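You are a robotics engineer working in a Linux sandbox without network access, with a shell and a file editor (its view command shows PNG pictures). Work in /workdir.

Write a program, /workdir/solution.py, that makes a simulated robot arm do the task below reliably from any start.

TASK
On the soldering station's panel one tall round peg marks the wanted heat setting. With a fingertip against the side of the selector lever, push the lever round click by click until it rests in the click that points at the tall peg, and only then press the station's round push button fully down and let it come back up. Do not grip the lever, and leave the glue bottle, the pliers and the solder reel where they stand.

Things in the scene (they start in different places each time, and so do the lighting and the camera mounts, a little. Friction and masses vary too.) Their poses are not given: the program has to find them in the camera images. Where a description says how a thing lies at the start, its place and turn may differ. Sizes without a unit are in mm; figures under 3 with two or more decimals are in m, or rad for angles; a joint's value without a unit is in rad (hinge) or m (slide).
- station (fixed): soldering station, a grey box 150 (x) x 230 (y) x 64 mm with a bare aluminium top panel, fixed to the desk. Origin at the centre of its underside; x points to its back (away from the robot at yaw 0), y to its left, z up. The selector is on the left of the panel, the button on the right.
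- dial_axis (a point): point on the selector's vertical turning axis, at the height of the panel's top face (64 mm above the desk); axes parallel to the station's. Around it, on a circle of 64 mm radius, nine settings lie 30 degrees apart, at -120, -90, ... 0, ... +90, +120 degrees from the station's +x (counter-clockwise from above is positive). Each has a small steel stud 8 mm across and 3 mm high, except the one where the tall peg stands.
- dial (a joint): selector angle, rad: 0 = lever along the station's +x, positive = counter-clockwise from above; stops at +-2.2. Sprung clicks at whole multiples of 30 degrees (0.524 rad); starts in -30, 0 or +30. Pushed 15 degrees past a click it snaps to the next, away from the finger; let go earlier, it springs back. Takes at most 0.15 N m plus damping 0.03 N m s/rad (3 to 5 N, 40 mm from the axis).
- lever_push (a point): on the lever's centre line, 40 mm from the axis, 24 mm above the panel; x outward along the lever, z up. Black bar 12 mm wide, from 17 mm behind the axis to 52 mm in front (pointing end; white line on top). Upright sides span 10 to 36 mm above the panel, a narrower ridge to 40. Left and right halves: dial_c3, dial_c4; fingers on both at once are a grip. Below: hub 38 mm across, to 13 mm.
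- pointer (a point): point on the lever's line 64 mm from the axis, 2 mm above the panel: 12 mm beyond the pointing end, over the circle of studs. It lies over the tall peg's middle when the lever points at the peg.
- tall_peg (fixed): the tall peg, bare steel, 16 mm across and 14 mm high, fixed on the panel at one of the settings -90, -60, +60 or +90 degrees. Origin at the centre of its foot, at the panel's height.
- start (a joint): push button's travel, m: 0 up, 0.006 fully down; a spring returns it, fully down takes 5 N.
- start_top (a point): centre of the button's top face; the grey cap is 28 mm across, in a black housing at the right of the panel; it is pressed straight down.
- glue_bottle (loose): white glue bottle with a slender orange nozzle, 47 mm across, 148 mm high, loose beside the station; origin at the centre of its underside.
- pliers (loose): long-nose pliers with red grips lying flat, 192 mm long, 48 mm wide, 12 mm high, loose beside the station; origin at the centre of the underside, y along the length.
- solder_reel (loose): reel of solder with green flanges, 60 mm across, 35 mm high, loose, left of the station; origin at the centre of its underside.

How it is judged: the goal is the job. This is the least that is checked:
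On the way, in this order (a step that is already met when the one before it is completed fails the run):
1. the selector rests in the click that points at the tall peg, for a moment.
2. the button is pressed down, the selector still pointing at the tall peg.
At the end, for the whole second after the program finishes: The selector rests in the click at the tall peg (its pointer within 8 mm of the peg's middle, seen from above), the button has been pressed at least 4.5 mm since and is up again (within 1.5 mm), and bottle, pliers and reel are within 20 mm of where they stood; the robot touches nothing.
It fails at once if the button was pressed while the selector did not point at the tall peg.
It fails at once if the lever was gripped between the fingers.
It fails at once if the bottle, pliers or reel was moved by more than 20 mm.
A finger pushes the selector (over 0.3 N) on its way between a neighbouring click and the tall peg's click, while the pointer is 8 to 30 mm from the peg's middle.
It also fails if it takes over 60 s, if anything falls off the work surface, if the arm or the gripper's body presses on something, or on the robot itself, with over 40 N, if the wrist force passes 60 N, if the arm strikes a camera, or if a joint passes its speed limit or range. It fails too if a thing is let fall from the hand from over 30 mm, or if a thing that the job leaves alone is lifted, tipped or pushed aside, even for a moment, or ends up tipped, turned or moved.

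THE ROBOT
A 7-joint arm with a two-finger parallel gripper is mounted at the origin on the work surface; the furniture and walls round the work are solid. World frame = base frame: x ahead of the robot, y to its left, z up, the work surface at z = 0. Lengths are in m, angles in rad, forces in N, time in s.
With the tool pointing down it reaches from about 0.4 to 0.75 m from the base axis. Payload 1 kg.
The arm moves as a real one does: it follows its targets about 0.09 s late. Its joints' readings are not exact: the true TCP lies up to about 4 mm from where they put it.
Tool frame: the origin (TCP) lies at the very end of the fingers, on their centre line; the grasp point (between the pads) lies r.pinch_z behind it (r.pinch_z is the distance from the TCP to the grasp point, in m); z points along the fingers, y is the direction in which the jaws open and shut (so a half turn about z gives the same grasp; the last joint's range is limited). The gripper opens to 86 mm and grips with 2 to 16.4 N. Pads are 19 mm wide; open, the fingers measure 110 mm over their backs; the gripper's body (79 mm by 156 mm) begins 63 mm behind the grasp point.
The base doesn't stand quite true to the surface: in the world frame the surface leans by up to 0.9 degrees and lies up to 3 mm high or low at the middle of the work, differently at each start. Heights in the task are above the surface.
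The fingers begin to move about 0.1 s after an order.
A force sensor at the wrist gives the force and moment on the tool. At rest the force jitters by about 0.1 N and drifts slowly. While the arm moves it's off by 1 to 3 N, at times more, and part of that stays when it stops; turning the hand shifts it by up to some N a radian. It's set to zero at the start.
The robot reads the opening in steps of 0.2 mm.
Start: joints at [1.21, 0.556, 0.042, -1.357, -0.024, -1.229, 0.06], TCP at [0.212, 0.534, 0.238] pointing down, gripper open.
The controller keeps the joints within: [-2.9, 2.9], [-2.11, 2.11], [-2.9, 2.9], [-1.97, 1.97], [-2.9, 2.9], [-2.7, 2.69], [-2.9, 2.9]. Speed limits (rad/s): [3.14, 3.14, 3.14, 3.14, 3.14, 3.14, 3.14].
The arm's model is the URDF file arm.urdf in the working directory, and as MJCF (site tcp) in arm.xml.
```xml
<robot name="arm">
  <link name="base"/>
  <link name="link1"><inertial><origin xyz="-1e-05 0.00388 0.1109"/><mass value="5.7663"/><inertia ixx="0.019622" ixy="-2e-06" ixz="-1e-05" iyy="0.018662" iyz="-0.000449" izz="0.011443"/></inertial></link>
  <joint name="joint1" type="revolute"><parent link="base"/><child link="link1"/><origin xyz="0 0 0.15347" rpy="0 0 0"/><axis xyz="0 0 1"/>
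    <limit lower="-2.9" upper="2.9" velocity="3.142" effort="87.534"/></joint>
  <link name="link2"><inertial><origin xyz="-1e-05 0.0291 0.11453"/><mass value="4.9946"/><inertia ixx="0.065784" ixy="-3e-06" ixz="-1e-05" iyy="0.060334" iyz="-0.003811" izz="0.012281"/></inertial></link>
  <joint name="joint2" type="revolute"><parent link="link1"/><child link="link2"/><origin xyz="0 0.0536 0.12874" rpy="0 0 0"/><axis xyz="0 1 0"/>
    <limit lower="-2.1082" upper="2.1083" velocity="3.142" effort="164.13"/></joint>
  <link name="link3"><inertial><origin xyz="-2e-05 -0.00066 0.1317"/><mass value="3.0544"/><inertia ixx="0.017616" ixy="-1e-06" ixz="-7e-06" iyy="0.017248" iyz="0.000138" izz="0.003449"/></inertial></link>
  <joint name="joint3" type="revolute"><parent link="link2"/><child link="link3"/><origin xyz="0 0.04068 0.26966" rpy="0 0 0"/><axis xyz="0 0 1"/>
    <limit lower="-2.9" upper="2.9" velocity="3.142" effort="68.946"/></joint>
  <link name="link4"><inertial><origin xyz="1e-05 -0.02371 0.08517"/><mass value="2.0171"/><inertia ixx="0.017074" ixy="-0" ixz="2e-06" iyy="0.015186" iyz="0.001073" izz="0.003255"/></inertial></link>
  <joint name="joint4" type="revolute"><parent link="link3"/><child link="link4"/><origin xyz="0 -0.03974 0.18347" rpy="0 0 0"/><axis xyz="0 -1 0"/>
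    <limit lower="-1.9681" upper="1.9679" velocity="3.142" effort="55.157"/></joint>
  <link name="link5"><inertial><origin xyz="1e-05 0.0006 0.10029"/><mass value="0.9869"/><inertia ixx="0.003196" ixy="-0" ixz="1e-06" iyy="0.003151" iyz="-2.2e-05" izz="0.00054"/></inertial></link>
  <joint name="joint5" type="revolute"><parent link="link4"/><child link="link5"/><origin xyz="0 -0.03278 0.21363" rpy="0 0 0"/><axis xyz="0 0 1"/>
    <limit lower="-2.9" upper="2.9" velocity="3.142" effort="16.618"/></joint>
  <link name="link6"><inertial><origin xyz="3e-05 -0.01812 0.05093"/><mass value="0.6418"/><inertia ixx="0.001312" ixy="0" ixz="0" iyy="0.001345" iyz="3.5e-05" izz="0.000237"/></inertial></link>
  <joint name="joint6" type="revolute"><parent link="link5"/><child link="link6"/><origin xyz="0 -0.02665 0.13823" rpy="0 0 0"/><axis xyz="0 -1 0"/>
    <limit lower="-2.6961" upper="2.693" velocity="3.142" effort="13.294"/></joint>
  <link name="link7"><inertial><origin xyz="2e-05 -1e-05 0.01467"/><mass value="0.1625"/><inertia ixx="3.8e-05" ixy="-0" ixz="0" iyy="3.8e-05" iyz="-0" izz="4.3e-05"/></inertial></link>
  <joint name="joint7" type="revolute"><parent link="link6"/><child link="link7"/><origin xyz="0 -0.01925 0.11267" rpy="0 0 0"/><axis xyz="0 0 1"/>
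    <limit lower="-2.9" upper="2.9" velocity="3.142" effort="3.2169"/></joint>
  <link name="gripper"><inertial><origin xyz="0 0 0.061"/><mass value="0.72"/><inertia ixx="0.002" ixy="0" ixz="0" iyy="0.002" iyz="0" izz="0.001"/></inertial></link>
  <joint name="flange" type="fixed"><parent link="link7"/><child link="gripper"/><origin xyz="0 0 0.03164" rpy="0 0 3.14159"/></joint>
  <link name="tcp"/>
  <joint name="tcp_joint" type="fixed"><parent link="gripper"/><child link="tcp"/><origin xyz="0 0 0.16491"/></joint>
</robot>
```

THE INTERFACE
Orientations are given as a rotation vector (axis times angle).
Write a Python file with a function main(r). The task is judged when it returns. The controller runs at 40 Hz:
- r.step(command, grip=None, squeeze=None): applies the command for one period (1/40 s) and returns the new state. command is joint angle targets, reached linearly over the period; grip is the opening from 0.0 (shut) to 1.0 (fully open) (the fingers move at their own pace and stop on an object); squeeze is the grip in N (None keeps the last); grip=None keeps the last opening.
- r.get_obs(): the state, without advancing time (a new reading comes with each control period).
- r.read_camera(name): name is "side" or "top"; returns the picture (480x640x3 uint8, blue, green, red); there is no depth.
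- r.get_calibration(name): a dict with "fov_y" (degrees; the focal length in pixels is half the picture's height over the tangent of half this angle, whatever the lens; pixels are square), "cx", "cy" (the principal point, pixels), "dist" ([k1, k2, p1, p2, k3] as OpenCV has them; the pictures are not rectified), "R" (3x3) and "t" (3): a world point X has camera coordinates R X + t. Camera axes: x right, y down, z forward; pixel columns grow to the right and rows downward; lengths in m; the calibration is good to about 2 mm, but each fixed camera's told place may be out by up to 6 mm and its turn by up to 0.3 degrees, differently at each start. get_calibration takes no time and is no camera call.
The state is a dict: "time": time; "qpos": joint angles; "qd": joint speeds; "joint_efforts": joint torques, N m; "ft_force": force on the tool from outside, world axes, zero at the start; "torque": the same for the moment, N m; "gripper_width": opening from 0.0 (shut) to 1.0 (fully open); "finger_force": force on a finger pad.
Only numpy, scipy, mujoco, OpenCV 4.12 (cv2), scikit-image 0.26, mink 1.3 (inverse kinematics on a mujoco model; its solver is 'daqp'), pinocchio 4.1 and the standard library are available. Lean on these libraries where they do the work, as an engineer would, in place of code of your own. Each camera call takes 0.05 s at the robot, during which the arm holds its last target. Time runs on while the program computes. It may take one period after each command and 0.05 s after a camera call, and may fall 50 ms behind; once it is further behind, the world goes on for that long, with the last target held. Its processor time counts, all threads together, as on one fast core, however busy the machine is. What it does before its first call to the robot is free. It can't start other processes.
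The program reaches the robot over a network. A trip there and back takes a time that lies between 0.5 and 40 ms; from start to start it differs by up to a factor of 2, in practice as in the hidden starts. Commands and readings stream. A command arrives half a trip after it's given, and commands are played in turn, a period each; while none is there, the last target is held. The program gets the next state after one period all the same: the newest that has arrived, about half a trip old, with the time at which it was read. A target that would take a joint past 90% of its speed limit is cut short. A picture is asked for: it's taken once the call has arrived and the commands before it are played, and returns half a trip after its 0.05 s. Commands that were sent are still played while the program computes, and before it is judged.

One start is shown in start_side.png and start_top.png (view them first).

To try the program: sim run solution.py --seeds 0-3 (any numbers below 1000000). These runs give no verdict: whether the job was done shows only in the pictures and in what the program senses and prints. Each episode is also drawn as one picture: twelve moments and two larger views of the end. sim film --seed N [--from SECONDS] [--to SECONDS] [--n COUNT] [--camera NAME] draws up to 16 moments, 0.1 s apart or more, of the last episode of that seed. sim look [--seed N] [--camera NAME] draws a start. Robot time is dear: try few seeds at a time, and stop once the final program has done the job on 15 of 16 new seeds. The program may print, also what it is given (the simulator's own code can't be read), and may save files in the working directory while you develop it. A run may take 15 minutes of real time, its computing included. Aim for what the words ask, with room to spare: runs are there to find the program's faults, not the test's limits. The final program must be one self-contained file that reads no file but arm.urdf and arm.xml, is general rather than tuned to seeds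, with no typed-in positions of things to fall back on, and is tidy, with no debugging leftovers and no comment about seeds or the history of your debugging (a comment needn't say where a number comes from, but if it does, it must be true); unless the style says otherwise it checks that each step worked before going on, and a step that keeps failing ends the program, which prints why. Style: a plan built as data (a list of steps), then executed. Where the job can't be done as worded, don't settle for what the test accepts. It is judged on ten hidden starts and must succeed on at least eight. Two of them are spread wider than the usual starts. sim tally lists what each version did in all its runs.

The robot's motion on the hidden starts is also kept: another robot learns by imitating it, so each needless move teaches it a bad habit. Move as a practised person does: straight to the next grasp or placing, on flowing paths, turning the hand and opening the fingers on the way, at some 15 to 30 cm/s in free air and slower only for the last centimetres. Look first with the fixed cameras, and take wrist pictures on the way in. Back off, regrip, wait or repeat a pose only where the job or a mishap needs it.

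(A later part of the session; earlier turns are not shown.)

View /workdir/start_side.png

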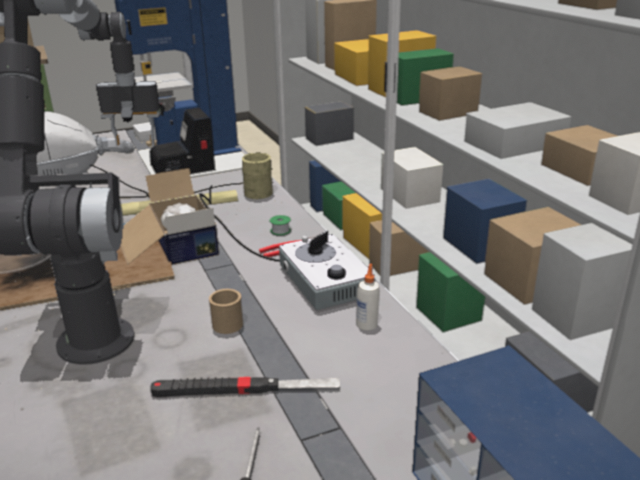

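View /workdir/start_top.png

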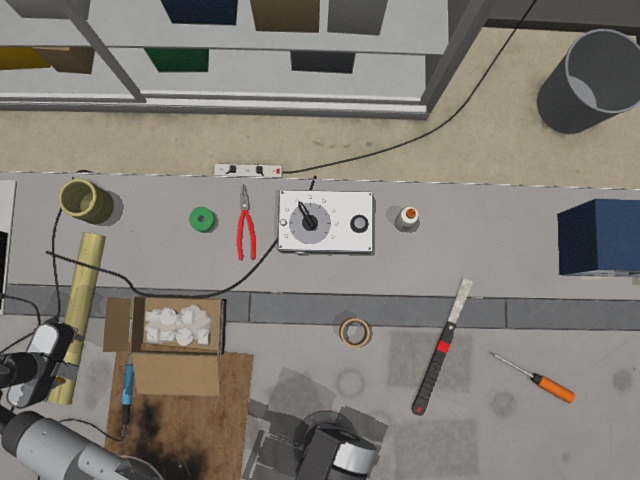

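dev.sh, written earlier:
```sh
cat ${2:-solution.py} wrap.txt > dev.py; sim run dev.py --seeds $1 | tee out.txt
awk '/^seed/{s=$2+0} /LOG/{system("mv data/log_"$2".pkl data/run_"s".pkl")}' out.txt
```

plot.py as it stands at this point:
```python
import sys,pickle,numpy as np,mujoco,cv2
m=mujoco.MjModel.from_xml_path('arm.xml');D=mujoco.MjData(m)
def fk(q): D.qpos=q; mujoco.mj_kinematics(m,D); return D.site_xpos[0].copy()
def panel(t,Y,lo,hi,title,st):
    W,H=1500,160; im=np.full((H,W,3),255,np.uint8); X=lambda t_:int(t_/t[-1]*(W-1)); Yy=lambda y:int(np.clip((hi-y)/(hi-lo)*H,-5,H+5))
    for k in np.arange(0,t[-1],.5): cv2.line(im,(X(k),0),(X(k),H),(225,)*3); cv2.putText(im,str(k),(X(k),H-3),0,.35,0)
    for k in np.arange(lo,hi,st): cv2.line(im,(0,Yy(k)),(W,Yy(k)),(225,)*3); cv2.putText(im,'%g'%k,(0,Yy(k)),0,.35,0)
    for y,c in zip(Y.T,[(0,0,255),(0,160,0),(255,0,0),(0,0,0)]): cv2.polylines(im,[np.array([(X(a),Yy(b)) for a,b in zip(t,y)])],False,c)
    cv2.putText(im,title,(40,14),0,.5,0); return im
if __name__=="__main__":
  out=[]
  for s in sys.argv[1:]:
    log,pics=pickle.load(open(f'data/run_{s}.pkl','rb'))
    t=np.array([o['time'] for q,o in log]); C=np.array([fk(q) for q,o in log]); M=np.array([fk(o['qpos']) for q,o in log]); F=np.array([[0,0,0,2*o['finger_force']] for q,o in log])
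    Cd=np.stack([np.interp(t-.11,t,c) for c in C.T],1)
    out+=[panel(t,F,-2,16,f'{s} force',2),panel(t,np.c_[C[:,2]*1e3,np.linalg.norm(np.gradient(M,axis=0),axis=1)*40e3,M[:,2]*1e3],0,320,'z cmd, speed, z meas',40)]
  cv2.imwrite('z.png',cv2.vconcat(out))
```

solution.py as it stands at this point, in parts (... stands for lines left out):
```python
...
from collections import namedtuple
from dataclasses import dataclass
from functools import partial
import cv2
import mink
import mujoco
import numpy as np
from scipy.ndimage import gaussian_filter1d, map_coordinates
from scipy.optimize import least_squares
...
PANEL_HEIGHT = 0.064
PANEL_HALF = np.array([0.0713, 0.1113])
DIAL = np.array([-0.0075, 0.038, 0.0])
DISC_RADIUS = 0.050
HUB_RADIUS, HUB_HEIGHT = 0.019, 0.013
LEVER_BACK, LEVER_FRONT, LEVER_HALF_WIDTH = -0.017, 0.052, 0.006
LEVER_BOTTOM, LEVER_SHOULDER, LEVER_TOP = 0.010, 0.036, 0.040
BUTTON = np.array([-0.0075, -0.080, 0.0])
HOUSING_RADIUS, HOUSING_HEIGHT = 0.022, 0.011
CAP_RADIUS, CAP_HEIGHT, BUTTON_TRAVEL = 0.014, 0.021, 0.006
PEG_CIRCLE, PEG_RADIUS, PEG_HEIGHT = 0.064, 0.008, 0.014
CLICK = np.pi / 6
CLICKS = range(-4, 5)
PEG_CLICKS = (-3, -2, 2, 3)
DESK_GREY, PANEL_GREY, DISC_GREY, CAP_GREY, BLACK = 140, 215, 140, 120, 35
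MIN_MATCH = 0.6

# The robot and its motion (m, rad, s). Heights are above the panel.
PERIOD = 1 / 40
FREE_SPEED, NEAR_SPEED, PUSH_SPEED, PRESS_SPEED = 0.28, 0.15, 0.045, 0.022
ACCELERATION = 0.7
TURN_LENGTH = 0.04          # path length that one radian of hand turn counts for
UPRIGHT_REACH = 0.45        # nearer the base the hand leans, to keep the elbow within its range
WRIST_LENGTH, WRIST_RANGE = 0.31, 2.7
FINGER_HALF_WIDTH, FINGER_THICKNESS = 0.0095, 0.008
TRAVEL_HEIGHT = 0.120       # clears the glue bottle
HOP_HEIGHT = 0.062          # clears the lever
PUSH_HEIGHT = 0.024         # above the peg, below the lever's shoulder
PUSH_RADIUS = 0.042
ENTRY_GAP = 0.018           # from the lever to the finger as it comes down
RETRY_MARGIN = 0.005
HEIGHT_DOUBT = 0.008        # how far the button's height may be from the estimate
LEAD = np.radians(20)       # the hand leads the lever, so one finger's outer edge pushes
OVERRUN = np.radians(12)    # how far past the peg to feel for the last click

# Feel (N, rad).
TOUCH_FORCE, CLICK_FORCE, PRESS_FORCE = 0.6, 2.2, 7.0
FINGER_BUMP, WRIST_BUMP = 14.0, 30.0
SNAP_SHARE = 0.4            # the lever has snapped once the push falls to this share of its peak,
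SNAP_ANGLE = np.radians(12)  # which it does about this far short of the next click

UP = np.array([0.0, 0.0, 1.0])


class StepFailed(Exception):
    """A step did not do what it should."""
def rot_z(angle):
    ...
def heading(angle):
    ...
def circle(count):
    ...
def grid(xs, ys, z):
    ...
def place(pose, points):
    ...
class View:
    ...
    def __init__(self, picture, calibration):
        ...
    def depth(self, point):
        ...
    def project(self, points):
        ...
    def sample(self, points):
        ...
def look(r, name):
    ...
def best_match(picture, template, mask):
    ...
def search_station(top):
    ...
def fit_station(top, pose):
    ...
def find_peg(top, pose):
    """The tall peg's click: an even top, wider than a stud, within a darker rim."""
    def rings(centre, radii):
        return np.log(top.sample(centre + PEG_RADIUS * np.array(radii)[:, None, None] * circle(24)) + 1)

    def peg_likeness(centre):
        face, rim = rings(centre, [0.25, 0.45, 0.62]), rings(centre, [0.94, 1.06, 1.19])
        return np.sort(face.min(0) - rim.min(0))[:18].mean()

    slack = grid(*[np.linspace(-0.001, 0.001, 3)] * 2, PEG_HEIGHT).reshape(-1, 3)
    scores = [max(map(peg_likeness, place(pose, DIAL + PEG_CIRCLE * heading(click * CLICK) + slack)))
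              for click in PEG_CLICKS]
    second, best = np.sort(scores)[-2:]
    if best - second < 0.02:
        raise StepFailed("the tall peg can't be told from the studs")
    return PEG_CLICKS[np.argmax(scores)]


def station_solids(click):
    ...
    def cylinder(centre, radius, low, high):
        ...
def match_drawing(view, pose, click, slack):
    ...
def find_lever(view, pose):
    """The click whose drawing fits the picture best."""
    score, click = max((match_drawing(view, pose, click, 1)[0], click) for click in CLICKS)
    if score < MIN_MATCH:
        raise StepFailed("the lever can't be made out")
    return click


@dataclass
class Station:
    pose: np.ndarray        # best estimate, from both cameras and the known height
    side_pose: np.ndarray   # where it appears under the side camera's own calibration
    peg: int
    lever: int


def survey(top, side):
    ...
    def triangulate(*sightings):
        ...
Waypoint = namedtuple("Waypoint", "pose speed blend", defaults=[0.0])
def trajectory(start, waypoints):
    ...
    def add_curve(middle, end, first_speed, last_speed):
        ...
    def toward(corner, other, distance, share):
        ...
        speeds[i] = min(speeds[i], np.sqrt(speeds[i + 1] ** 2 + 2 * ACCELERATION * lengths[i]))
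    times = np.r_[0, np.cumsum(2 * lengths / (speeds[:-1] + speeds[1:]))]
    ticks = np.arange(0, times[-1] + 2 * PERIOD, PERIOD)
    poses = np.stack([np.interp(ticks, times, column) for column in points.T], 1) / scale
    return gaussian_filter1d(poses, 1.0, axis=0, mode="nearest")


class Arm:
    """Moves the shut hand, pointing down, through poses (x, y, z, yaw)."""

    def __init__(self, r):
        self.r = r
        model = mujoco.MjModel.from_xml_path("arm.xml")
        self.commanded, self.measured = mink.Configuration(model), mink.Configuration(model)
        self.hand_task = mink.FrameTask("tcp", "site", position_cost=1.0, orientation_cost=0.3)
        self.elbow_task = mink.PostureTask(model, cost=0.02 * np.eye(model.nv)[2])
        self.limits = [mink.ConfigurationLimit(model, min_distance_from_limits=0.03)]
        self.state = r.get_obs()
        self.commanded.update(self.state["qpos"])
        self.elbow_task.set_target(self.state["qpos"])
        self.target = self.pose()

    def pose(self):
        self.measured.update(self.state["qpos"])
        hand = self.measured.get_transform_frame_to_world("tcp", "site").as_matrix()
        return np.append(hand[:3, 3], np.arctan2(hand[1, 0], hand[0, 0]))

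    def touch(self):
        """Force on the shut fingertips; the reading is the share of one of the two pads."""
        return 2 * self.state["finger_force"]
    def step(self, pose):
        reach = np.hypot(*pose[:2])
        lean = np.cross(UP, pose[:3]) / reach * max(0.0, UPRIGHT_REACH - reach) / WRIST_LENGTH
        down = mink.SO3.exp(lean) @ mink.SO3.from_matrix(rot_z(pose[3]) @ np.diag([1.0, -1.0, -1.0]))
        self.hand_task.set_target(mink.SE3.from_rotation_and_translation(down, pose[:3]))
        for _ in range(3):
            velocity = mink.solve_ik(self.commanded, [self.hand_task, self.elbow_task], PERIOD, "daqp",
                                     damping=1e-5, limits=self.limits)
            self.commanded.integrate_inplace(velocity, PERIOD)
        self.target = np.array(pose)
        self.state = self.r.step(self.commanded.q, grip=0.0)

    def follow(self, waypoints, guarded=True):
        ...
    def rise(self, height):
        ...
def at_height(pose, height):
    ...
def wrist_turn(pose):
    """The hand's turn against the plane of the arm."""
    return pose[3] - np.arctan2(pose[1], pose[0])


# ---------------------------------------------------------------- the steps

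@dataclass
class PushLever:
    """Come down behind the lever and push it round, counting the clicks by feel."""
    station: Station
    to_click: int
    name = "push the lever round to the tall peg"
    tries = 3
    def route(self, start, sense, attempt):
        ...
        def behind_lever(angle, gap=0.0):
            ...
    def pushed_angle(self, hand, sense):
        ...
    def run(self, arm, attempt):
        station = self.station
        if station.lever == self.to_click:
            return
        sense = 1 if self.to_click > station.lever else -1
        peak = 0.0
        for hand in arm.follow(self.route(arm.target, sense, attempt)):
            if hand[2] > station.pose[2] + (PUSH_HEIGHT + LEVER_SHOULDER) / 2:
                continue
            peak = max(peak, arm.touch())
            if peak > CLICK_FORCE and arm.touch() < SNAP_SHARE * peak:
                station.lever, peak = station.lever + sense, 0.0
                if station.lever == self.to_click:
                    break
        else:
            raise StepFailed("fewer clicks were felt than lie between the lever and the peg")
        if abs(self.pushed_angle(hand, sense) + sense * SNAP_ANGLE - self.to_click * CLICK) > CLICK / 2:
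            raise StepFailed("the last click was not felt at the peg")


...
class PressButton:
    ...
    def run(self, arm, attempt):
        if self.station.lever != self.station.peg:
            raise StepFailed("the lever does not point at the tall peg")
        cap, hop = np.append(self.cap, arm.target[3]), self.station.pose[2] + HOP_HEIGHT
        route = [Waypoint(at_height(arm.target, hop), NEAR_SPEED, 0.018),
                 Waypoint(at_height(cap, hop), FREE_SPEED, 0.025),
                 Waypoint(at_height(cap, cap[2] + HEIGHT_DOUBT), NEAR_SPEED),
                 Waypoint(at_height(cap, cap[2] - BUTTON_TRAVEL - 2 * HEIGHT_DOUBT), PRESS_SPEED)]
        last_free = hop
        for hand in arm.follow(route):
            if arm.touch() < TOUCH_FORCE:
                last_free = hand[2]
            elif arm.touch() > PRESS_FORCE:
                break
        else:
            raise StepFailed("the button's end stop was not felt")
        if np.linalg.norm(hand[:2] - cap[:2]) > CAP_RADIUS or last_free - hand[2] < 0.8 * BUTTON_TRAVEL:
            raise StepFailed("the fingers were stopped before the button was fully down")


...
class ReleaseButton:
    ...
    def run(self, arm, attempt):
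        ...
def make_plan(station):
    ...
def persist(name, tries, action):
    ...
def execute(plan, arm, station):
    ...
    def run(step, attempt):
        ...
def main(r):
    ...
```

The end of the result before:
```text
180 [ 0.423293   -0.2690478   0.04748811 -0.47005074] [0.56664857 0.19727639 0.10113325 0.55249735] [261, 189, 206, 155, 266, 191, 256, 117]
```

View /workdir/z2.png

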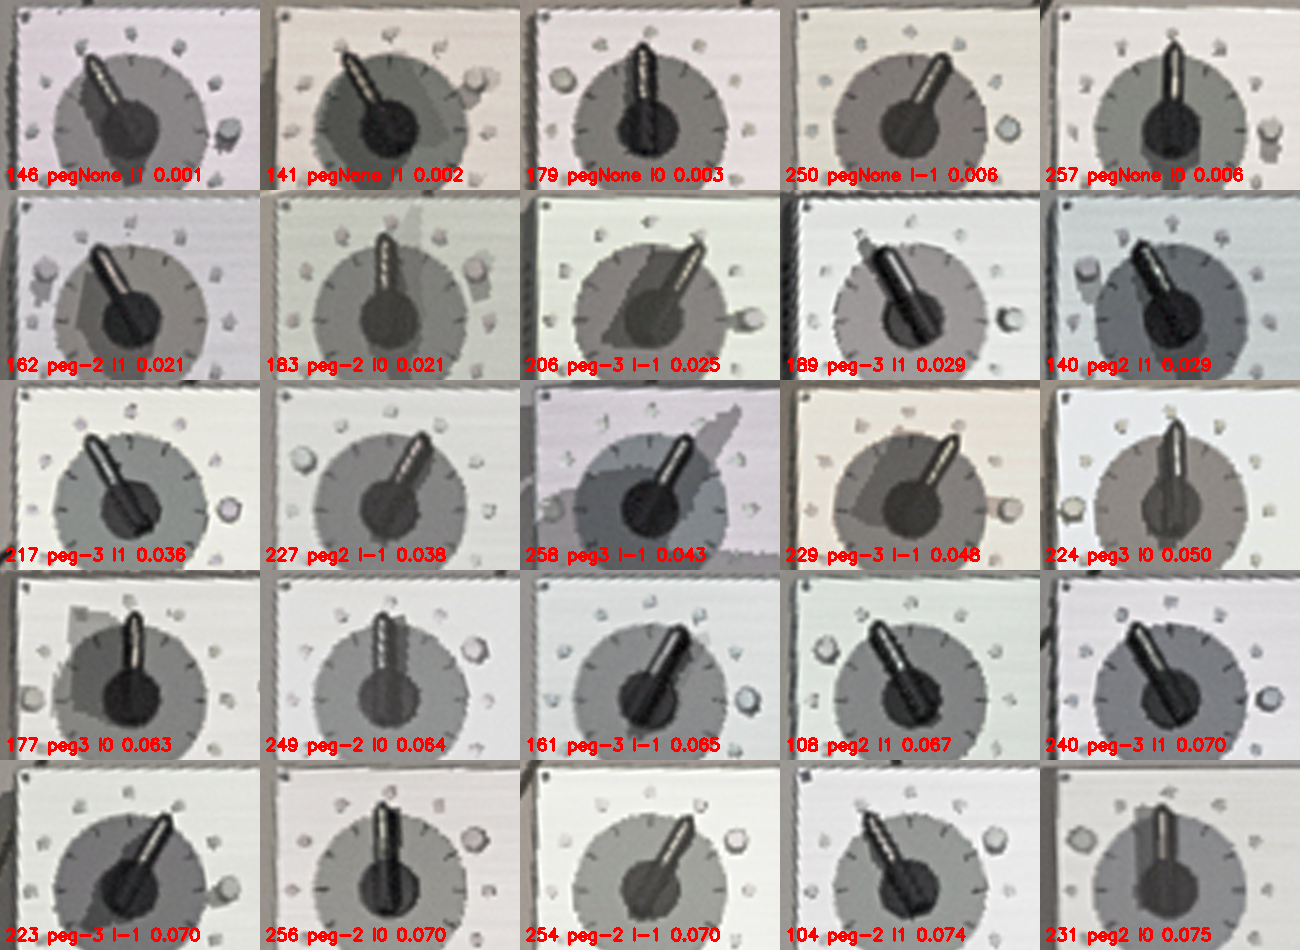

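```bash
cd /workdir; cat > t5.py <<'E'
import pickle
from solution import *
c=pickle.load(open('data/s5.pkl','rb'))['top'][1]; poses=pickle.load(open('data/poses.pkl','rb'))
fix={146:-3,141:-2,179:2,250:-3,257:-3,162:2}
rs=np.arange(0,15.1,.5)*1e-3; X=[];Y=[];S=[]
slack=grid(*[np.linspace(-.001,.001,3)]*2,PEG_HEIGHT).reshape(-1,3)
for s,p in poses.items():
    v=View(cv2.imread(f'data/look_top_{s}.png'),c); k=fix.get(s) or find_peg(v,p); Y.append(PEG_CLICKS.index(k)); S.append(s)
    C=np.array([place(p,DIAL+PEG_CIRCLE*heading(k*CLICK)+slack) for k in PEG_CLICKS])
    X.append(np.log(v.sample(C[:,:,None,None]+rs[:,None,None]*circle(24))+1))
pickle.dump((np.array(X),np.array(Y),np.array(S)),open('data/feat.pkl','wb'))
E
python t5.py; cat > t6.py <<'E'
import pickle,numpy as np
np.set_printoptions(precision=3,suppress=True,linewidth=200)
X,Y,S=pickle.load(open('data/feat.pkl','rb')); R=lambda a,b:X[...,int(a*2):int(b*2)+1,:]
def ev(n,f):
    f=f.max(2); t=f[np.arange(len(Y)),Y]; g=f.copy(); g[np.arange(len(Y)),Y]=-9; m=t-g.max(1); o=np.argsort(m)[:5]
    print(n,'rel',m[o]/np.median(m),S[o],'med %.3f minpeg %.3f maxstud %.3f'%(np.median(m),t.min(),g.max()))
low=lambda x,n:np.sort(x,-1)[...,:n].mean(-1)
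rough=R(0,4.5).std((-1,-2))
for n in (8,12,16):
  for a,b in((6,11),(7,11),(7.5,11)):
    e=low(np.ptp(R(a,b),axis=-2),n)
    for w in (0,.5,1): ev(f'ptp n{n} {a}-{b} w{w}',e-w*rough)
    ev('   ratio',np.log((e+.01)/(rough+.01)))
ev('rough',-rough)
E
python t6.py; python - <<'E'
import pickle
log,_=pickle.load(open('/workdir/data/run_111.pkl','rb'))
for q,o in log[:8]: print(q.round(4),o['qpos'].round(4))
E
```

```text
ptp n8 6-11 w0 rel [0.306 0.327 0.33  0.331 0.362] [133 271 117 156 233] med 0.232 minpeg 0.096 maxstud 0.062
ptp n8 6-11 w0.5 rel [0.305 0.326 0.37  0.403 0.419] [133 156 271 117 233] med 0.238 minpeg 0.080 maxstud 0.017
ptp n8 6-11 w1 rel [0.314 0.343 0.39  0.438 0.439] [133 156 271 130 117] med 0.240 minpeg 0.069 maxstud 0.004
   ratio rel [0.462 0.552 0.576 0.583 0.606] [133 205 160 197 219] med 2.519 minpeg 0.934 maxstud 0.121
ptp n8 7-11 w0 rel [0.307 0.309 0.321 0.324 0.328] [156 117 133 233 271] med 0.217 minpeg 0.083 maxstud 0.039
ptp n8 7-11 w0.5 rel [0.322 0.327 0.356 0.389 0.391] [133 156 271 117 233] med 0.214 minpeg 0.069 maxstud 0.010
ptp n8 7-11 w1 rel [0.344 0.346 0.377 0.433 0.441] [133 156 271 130 117] med 0.208 minpeg 0.055 maxstud -0.000
   ratio rel [0.49  0.56  0.574 0.582 0.583] [133 160 197 233 156] med 2.569 minpeg 0.687 maxstud -0.018
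ptp n8 7.5-11 w0 rel [0.306 0.328 0.33  0.352 0.383] [233 117 156 271 133] med 0.195 minpeg 0.079 maxstud 0.032
ptp n8 7.5-11 w0.5 rel [0.359 0.363 0.378 0.383 0.412] [156 271 233 133 117] med 0.191 minpeg 0.064 maxstud 0.006
ptp n8 7.5-11 w1 rel [0.386 0.391 0.398 0.431 0.432] [156 133 271 189 233] med 0.182 minpeg 0.035 maxstud -0.002
   ratio rel [0.512 0.539 0.545 0.57  0.588] [133 197 160 130 233] med 2.475 minpeg 0.443 maxstud -0.090
ptp n12 6-11 w0 rel [0.249 0.254 0.31  0.33  0.366] [156 141 133 271 117] med 0.256 minpeg 0.109 maxstud 0.123
ptp n12 6-11 w0.5 rel [0.256 0.31  0.319 0.358 0.437] [156 133 141 271 258] med 0.261 minpeg 0.096 maxstud 0.063
ptp n12 6-11 w1 rel [0.273 0.32  0.385 0.406 0.427] [156 133 271 141 258] med 0.260 minpeg 0.084 maxstud 0.028
   ratio rel [0.393 0.418 0.427 0.437 0.45 ] [160 258 156 133 197] med 2.342 minpeg 1.135 maxstud 0.741
ptp n12 7-11 w0 rel [0.253 0.286 0.289 0.319 0.337] [156 271 141 233 133] med 0.245 minpeg 0.097 maxstud 0.074
ptp n12 7-11 w0.5 rel [0.268 0.317 0.346 0.351 0.376] [156 271 141 133 233] med 0.243 minpeg 0.083 maxstud 0.039
ptp n12 7-11 w1 rel [0.285 0.337 0.367 0.399 0.442] [156 271 133 141 233] med 0.239 minpeg 0.070 maxstud 0.017
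   ratio rel [0.378 0.396 0.428 0.438 0.482] [160 197 114 156 141] med 2.494 minpeg 0.972 maxstud 0.593
ptp n12 7.5-11 w0 rel [0.278 0.312 0.32  0.324 0.363] [156 141 271 233 117] med 0.220 minpeg 0.093 maxstud 0.058
ptp n12 7.5-11 w0.5 rel [0.304 0.332 0.377 0.392 0.403] [156 271 141 233 133] med 0.217 minpeg 0.079 maxstud 0.025
ptp n12 7.5-11 w1 rel [0.337 0.365 0.41  0.454 0.468] [156 271 133 141 233] med 0.209 minpeg 0.066 maxstud 0.011
   ratio rel [0.363 0.388 0.436 0.445 0.459] [197 160 114 171 156] med 2.451 minpeg 0.822 maxstud 0.423
ptp n16 6-11 w0 rel [0.147 0.163 0.3   0.313 0.331] [141 156 271 183 133] med 0.275 minpeg 0.128 maxstud 0.199
ptp n16 6-11 w0.5 rel [0.179 0.197 0.317 0.337 0.374] [156 141 271 133 258] med 0.277 minpeg 0.117 maxstud 0.139
ptp n16 6-11 w1 rel [0.192 0.262 0.33  0.34  0.358] [156 141 271 133 258] med 0.282 minpeg 0.106 maxstud 0.086
   ratio rel [0.257 0.286 0.304 0.306 0.321] [160 171 126 156 197] med 2.110 minpeg 1.247 maxstud 1.257
ptp n16 7-11 w0 rel [0.163 0.197 0.243 0.319 0.336] [156 141 271 133 233] med 0.268 minpeg 0.119 maxstud 0.154
ptp n16 7-11 w0.5 rel [0.162 0.242 0.26  0.324 0.386] [156 141 271 133 233] med 0.272 minpeg 0.102 maxstud 0.102
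ptp n16 7-11 w1 rel [0.175 0.283 0.296 0.34  0.404] [156 271 141 133 171] med 0.267 minpeg 0.088 maxstud 0.061
   ratio rel [0.203 0.225 0.264 0.296 0.322] [171 160 156 197 126] med 2.294 minpeg 1.083 maxstud 1.159
ptp n16 7.5-11 w0 rel [0.206 0.214 0.273 0.334 0.372] [156 141 271 233 133] med 0.243 minpeg 0.114 maxstud 0.127
ptp n16 7.5-11 w0.5 rel [0.213 0.267 0.277 0.366 0.396] [156 141 271 133 233] med 0.243 minpeg 0.099 maxstud 0.075
ptp n16 7.5-11 w1 rel [0.228 0.279 0.325 0.36  0.363] [156 271 141 171 133] med 0.240 minpeg 0.085 maxstud 0.057
   ratio rel [0.15  0.212 0.283 0.284 0.36 ] [171 160 197 156 114] med 2.317 minpeg 0.918 maxstud 1.086
rough rel [-4.352 -4.029 -3.943 -3.731 -3.611] [150 194 239 213 188] med 0.007 minpeg -0.059 maxstud -0.010
[ 1.2105  0.5536  0.0435 -1.3862 -0.0245 -1.2023  0.0627] [ 1.2096  0.5659  0.0436 -1.3655 -0.0216 -1.2293  0.0603]
[ 1.21    0.5532  0.0435 -1.387  -0.0245 -1.2019  0.0625] [ 1.2096  0.5662  0.0437 -1.3658 -0.0215 -1.2292  0.0603]
[ 1.2092  0.5523  0.0435 -1.3887 -0.0245 -1.2011  0.062 ] [ 1.2096  0.5658  0.0437 -1.3684 -0.0219 -1.2225  0.0603]
[ 1.2078  0.5509  0.0435 -1.3913 -0.0244 -1.1999  0.0613] [ 1.2096  0.5648  0.0434 -1.3747 -0.0222 -1.2123  0.0603]
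[ 1.2058  0.5489  0.0435 -1.3951 -0.0244 -1.1981  0.0603] [ 1.2096  0.5644  0.0434 -1.3817 -0.0218 -1.2094  0.0603]
[ 1.2032  0.5463  0.0435 -1.4    -0.0243 -1.1958  0.059 ] [ 1.2096  0.5644  0.0436 -1.3888 -0.0213 -1.2073  0.0603]
[ 1.2     0.5432  0.0435 -1.4059 -0.0242 -1.193   0.0574] [ 1.2094  0.5641  0.044  -1.3942 -0.0211 -1.2048  0.0603]
[ 1.1962  0.5395  0.0435 -1.4128 -0.0241 -1.1898  0.0554] [ 1.2088  0.5626  0.0445 -1.3985 -0.0208 -1.2011  0.0603]
```

```bash
cd /workdir; python - <<'E'
s=open('solution.py').read()
def rep(a,b):
    global s
    assert a in s,a
    s=s.replace(a,b)
a=s.index('    """The tall peg\'s click'); b=s.index("    slack = grid(")
s=s[:a]+'''    """The tall peg's click: a smooth top, wider than a stud, with an edge all the way round."""
    def rings(centre, inner, outer):
        radii = PEG_RADIUS * np.linspace(inner, outer, 9)
        return np.log(top.sample(centre + radii[:, None, None] * circle(24)) + 1)

    def peg_likeness(centre):
        weakest_edges = np.sort(np.ptp(rings(centre, 0.87, 1.37), axis=0))[:8]
        return (weakest_edges.mean() + 0.01) / (rings(centre, 0, 0.56).std() + 0.01)

'''+s[b:]
rep("best - second < 0.02","best < 1.2 * second")
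rep("0.014, 0.021, 0.006","0.014, 0.023, 0.006")
rep("FREE_SPEED, NEAR_SPEED, PUSH_SPEED, PRESS_SPEED = 0.28, 0.15, 0.045, 0.022","FREE_SPEED, NEAR_SPEED = 0.28, 0.15\nPUSH_SPEED, TOUCH_SPEED, PRESS_SPEED = 0.045, 0.028, 0.013")
rep("0.0095, 0.008","0.0095, 0.010")
rep("SNAP_ANGLE = np.radians(12)  # which","SNAP_ANGLE = CLICK / 2      # which")
rep("""        self.target = self.pose()

    def pose(self):
        self.measured.update(self.state["qpos"])
        hand = self.measured.get_transform_frame_to_world("tcp", "site").as_matrix()
""","""        self.target = self.pose()
        self.tilt = (self.hand().rotation() @ pointing_down(self.target[3]).inverse()).log()

    def hand(self):
        self.measured.update(self.state["qpos"])
        return self.measured.get_transform_frame_to_world("tcp", "site")

    def pose(self):
        hand = self.hand().as_matrix()
""")
rep("""        down = mink.SO3.exp(lean) @ mink.SO3.from_matrix(rot_z(pose[3]) @ np.diag([1.0, -1.0, -1.0]))
""","""        self.tilt *= 0.9    # the hand's tilt at the start fades on the way
        down = mink.SO3.exp(lean + self.tilt) @ pointing_down(pose[3])
""")
rep("class Arm:","""def pointing_down(yaw):
    return mink.SO3.from_matrix(rot_z(yaw) @ np.diag([1.0, -1.0, -1.0]))


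class Arm:""")
a=s.index("        route = [Waypoint(at_height(arm.target, hop)"); b=s.index("@dataclass\nclass ReleaseButton")
s=s[:a]+'''        deepest = at_height(cap, cap[2] - BUTTON_TRAVEL - 2 * HEIGHT_DOUBT)
        route = [Waypoint(at_height(arm.target, hop), NEAR_SPEED, 0.018),
                 Waypoint(at_height(cap, hop), FREE_SPEED, 0.025),
                 Waypoint(at_height(cap, cap[2] + HEIGHT_DOUBT), NEAR_SPEED),
                 Waypoint(deepest, TOUCH_SPEED)]
        last_free = hop
        for hand in arm.follow(route):
            if arm.touch() > TOUCH_FORCE and np.linalg.norm(hand[:2] - cap[:2]) < CAP_RADIUS:
                break
            if arm.touch() > TURNING_FORCE:
                raise StepFailed("the fingers caught the lever on the way")
            last_free = hand[2]
        for hand in arm.follow([Waypoint(deepest, PRESS_SPEED)], guarded=False):
            if arm.touch() > PRESS_FORCE:
                break
        else:
            raise StepFailed("the button's end stop was not felt")
        if last_free - hand[2] < 0.8 * BUTTON_TRAVEL:
            raise StepFailed("the fingers were stopped before the button was fully down")


'''+s[b:]
rep("TOUCH_FORCE, CLICK_FORCE, PRESS_FORCE = 0.6, 2.2, 7.0","""TOUCH_FORCE = 0.6
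TURNING_FORCE = 2.5         # less than this does not take the lever out of a click
PRESS_FORCE = 7.0           # more than the button's spring gives""")
rep("peak > CLICK_FORCE","peak > TURNING_FORCE")
open('solution.py','w').write(s)
E
for s in 100 261 189 191 162; do bash dev.sh $s | grep -v -e drawn -e '1 run' -e LOG; done; python plot.py 100 261 189 191 162
cat > fin.py <<'E'
import sys,pickle
from solution import *
ims=[]
for s in sys.argv[1:]:
    log,pics=pickle.load(open(f'data/run_{s}.pkl','rb'))
    st=survey(View(*pics[0][1:3]),View(*pics[1][1:3])); row=[]
    for p in (pics[0],pics[-1],pics[-2]):
        u,v=View(*p[1:3]).project(place(st.pose,DIAL)).astype(int); row.append(cv2.resize(p[1][v-40:v+32,u-42:u+48],None,fx=3,fy=3,interpolation=cv2.INTER_CUBIC))
    im=cv2.hconcat(row); cv2.putText(im,s,(3,16),0,.6,(0,0,255),2); ims.append(im)
    sc=np.array([match_drawing(View(*pics[-2][1:3]),st.side_pose,k,1)[0] for k in CLICKS]); Q=np.array([o['qpos'] for q,o in log])
    print(s,'peg',st.peg,'side sees',sc.argmax()-4,sc.round(2),'max|q4|,|q7|',np.abs(Q).max(0)[[3,6]].round(3))
if len(ims)%2: ims.append(ims[0]*0)
cv2.imwrite('z2.png',cv2.vconcat([cv2.hconcat(ims[i:i+2]) for i in range(0,len(ims),2)]))
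E
python fin.py 100 261 189 191 162 111 116 117 106 104
```

View /workdir/z.png

View /workdir/z2.png

```text
seed 100: ran (8.02 s, 0.39 s of it while the program computed)
  peaks (forces smoothed over 0.04 s; joint_speed as a share of its limit): {'wrist_N': 12.41, 'joint_speed': 0.22}
  printed:
    Lever at -30 degrees, tall peg at -60 degrees
    pose [ 0.428 -0.038  0.064  0.069] snap short by 24.9 deg
    Done: push the lever round to the tall peg
    cap higher than expected by 0.4 mm
    Done: press the button
    Done: let the button come up
seed 261: ran (10.01 s, 0.38 s of it while the program computed)
  peaks (forces smoothed over 0.04 s; joint_speed as a share of its limit): {'wrist_N': 12.57, 'joint_speed': 0.25}
  printed:
    Lever at -30 degrees, tall peg at 60 degrees
    pose [ 0.431 -0.123  0.063  0.207] snap short by 17.7 deg
    Done: push the lever round to the tall peg
    cap higher than expected by 1.0 mm
    Done: press the button
    Done: let the button come up
seed 189: ran (11.05 s, 0.37 s of it while the program computed)
  peaks (forces smoothed over 0.04 s; joint_speed as a share of its limit): {'wrist_N': 9.93, 'joint_speed': 0.26}
  printed:
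    Lever at 30 degrees, tall peg at -90 degrees
    pose [ 0.525 -0.249  0.063  0.229] snap short by 6.9 deg
    Done: push the lever round to the tall peg
    cap higher than expected by -0.2 mm
    Done: press the button
    Done: let the button come up
seed 191: ran (9.2 s, 0.37 s of it while the program computed)
  peaks (forces smoothed over 0.04 s; joint_speed as a share of its limit): {'wrist_N': 10.82, 'joint_speed': 0.25}
  printed:
    Lever at 0 degrees, tall peg at 90 degrees
    pose [0.51  0.181 0.065 0.157] snap short by 18.9 deg
    Done: push the lever round to the tall peg
    cap higher than expected by 1.9 mm
    Done: press the button
    Done: let the button come up
seed 162: ran (8.48 s, 0.39 s of it while the program computed)
  peaks (forces smoothed over 0.04 s; joint_speed as a share of its limit): {'wrist_N': 11.15, 'joint_speed': 0.22}
  printed:
    Lever at 30 degrees, tall peg at 60 degrees
    pose [ 0.497 -0.096  0.063  0.191] snap short by 25.3 deg
    Done: push the lever round to the tall peg
    cap higher than expected by -0.6 mm
    Done: press the button
    Done: let the button come up
100 peg -2 side sees -2 [0.76 0.82 0.84 0.82 0.78 0.7  0.74 0.72 0.68] max|q4|,|q7| [1.939 1.055]
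261 peg 2 side sees -4 [0.83 0.78 0.69 0.61 0.59 0.67 0.82 0.7  0.61] max|q4|,|q7| [1.935 1.759]
189 peg -3 side sees -3 [0.74 0.84 0.71 0.65 0.66 0.71 0.73 0.71 0.66] max|q4|,|q7| [1.826 1.386]
191 peg 3 side sees 3 [0.71 0.73 0.63 0.56 0.53 0.59 0.68 0.8  0.68] max|q4|,|q7| [1.716 1.623]
162 peg 2 side sees -4 [0.9  0.84 0.75 0.7  0.71 0.78 0.9  0.8  0.76] max|q4|,|q7| [1.826 1.503]
111 peg 3 side sees 3 [0.82 0.84 0.8  0.79 0.8  0.78 0.78 0.87 0.82] max|q4|,|q7| [1.898 1.956]
116 peg 3 side sees 3 [0.77 0.8  0.7  0.6  0.62 0.68 0.74 0.87 0.77] max|q4|,|q7| [1.64  1.749]
117 peg -2 side sees -2 [0.74 0.87 0.94 0.86 0.74 0.68 0.68 0.65 0.64] max|q4|,|q7| [1.936 0.81 ]
106 peg -3 side sees -3 [0.79 0.84 0.79 0.79 0.77 0.76 0.76 0.77 0.76] max|q4|,|q7| [1.826 1.513]
104 peg -2 side sees -2 [0.7  0.73 0.77 0.65 0.59 0.64 0.69 0.71 0.64] max|q4|,|q7| [1.826 1.757]
```

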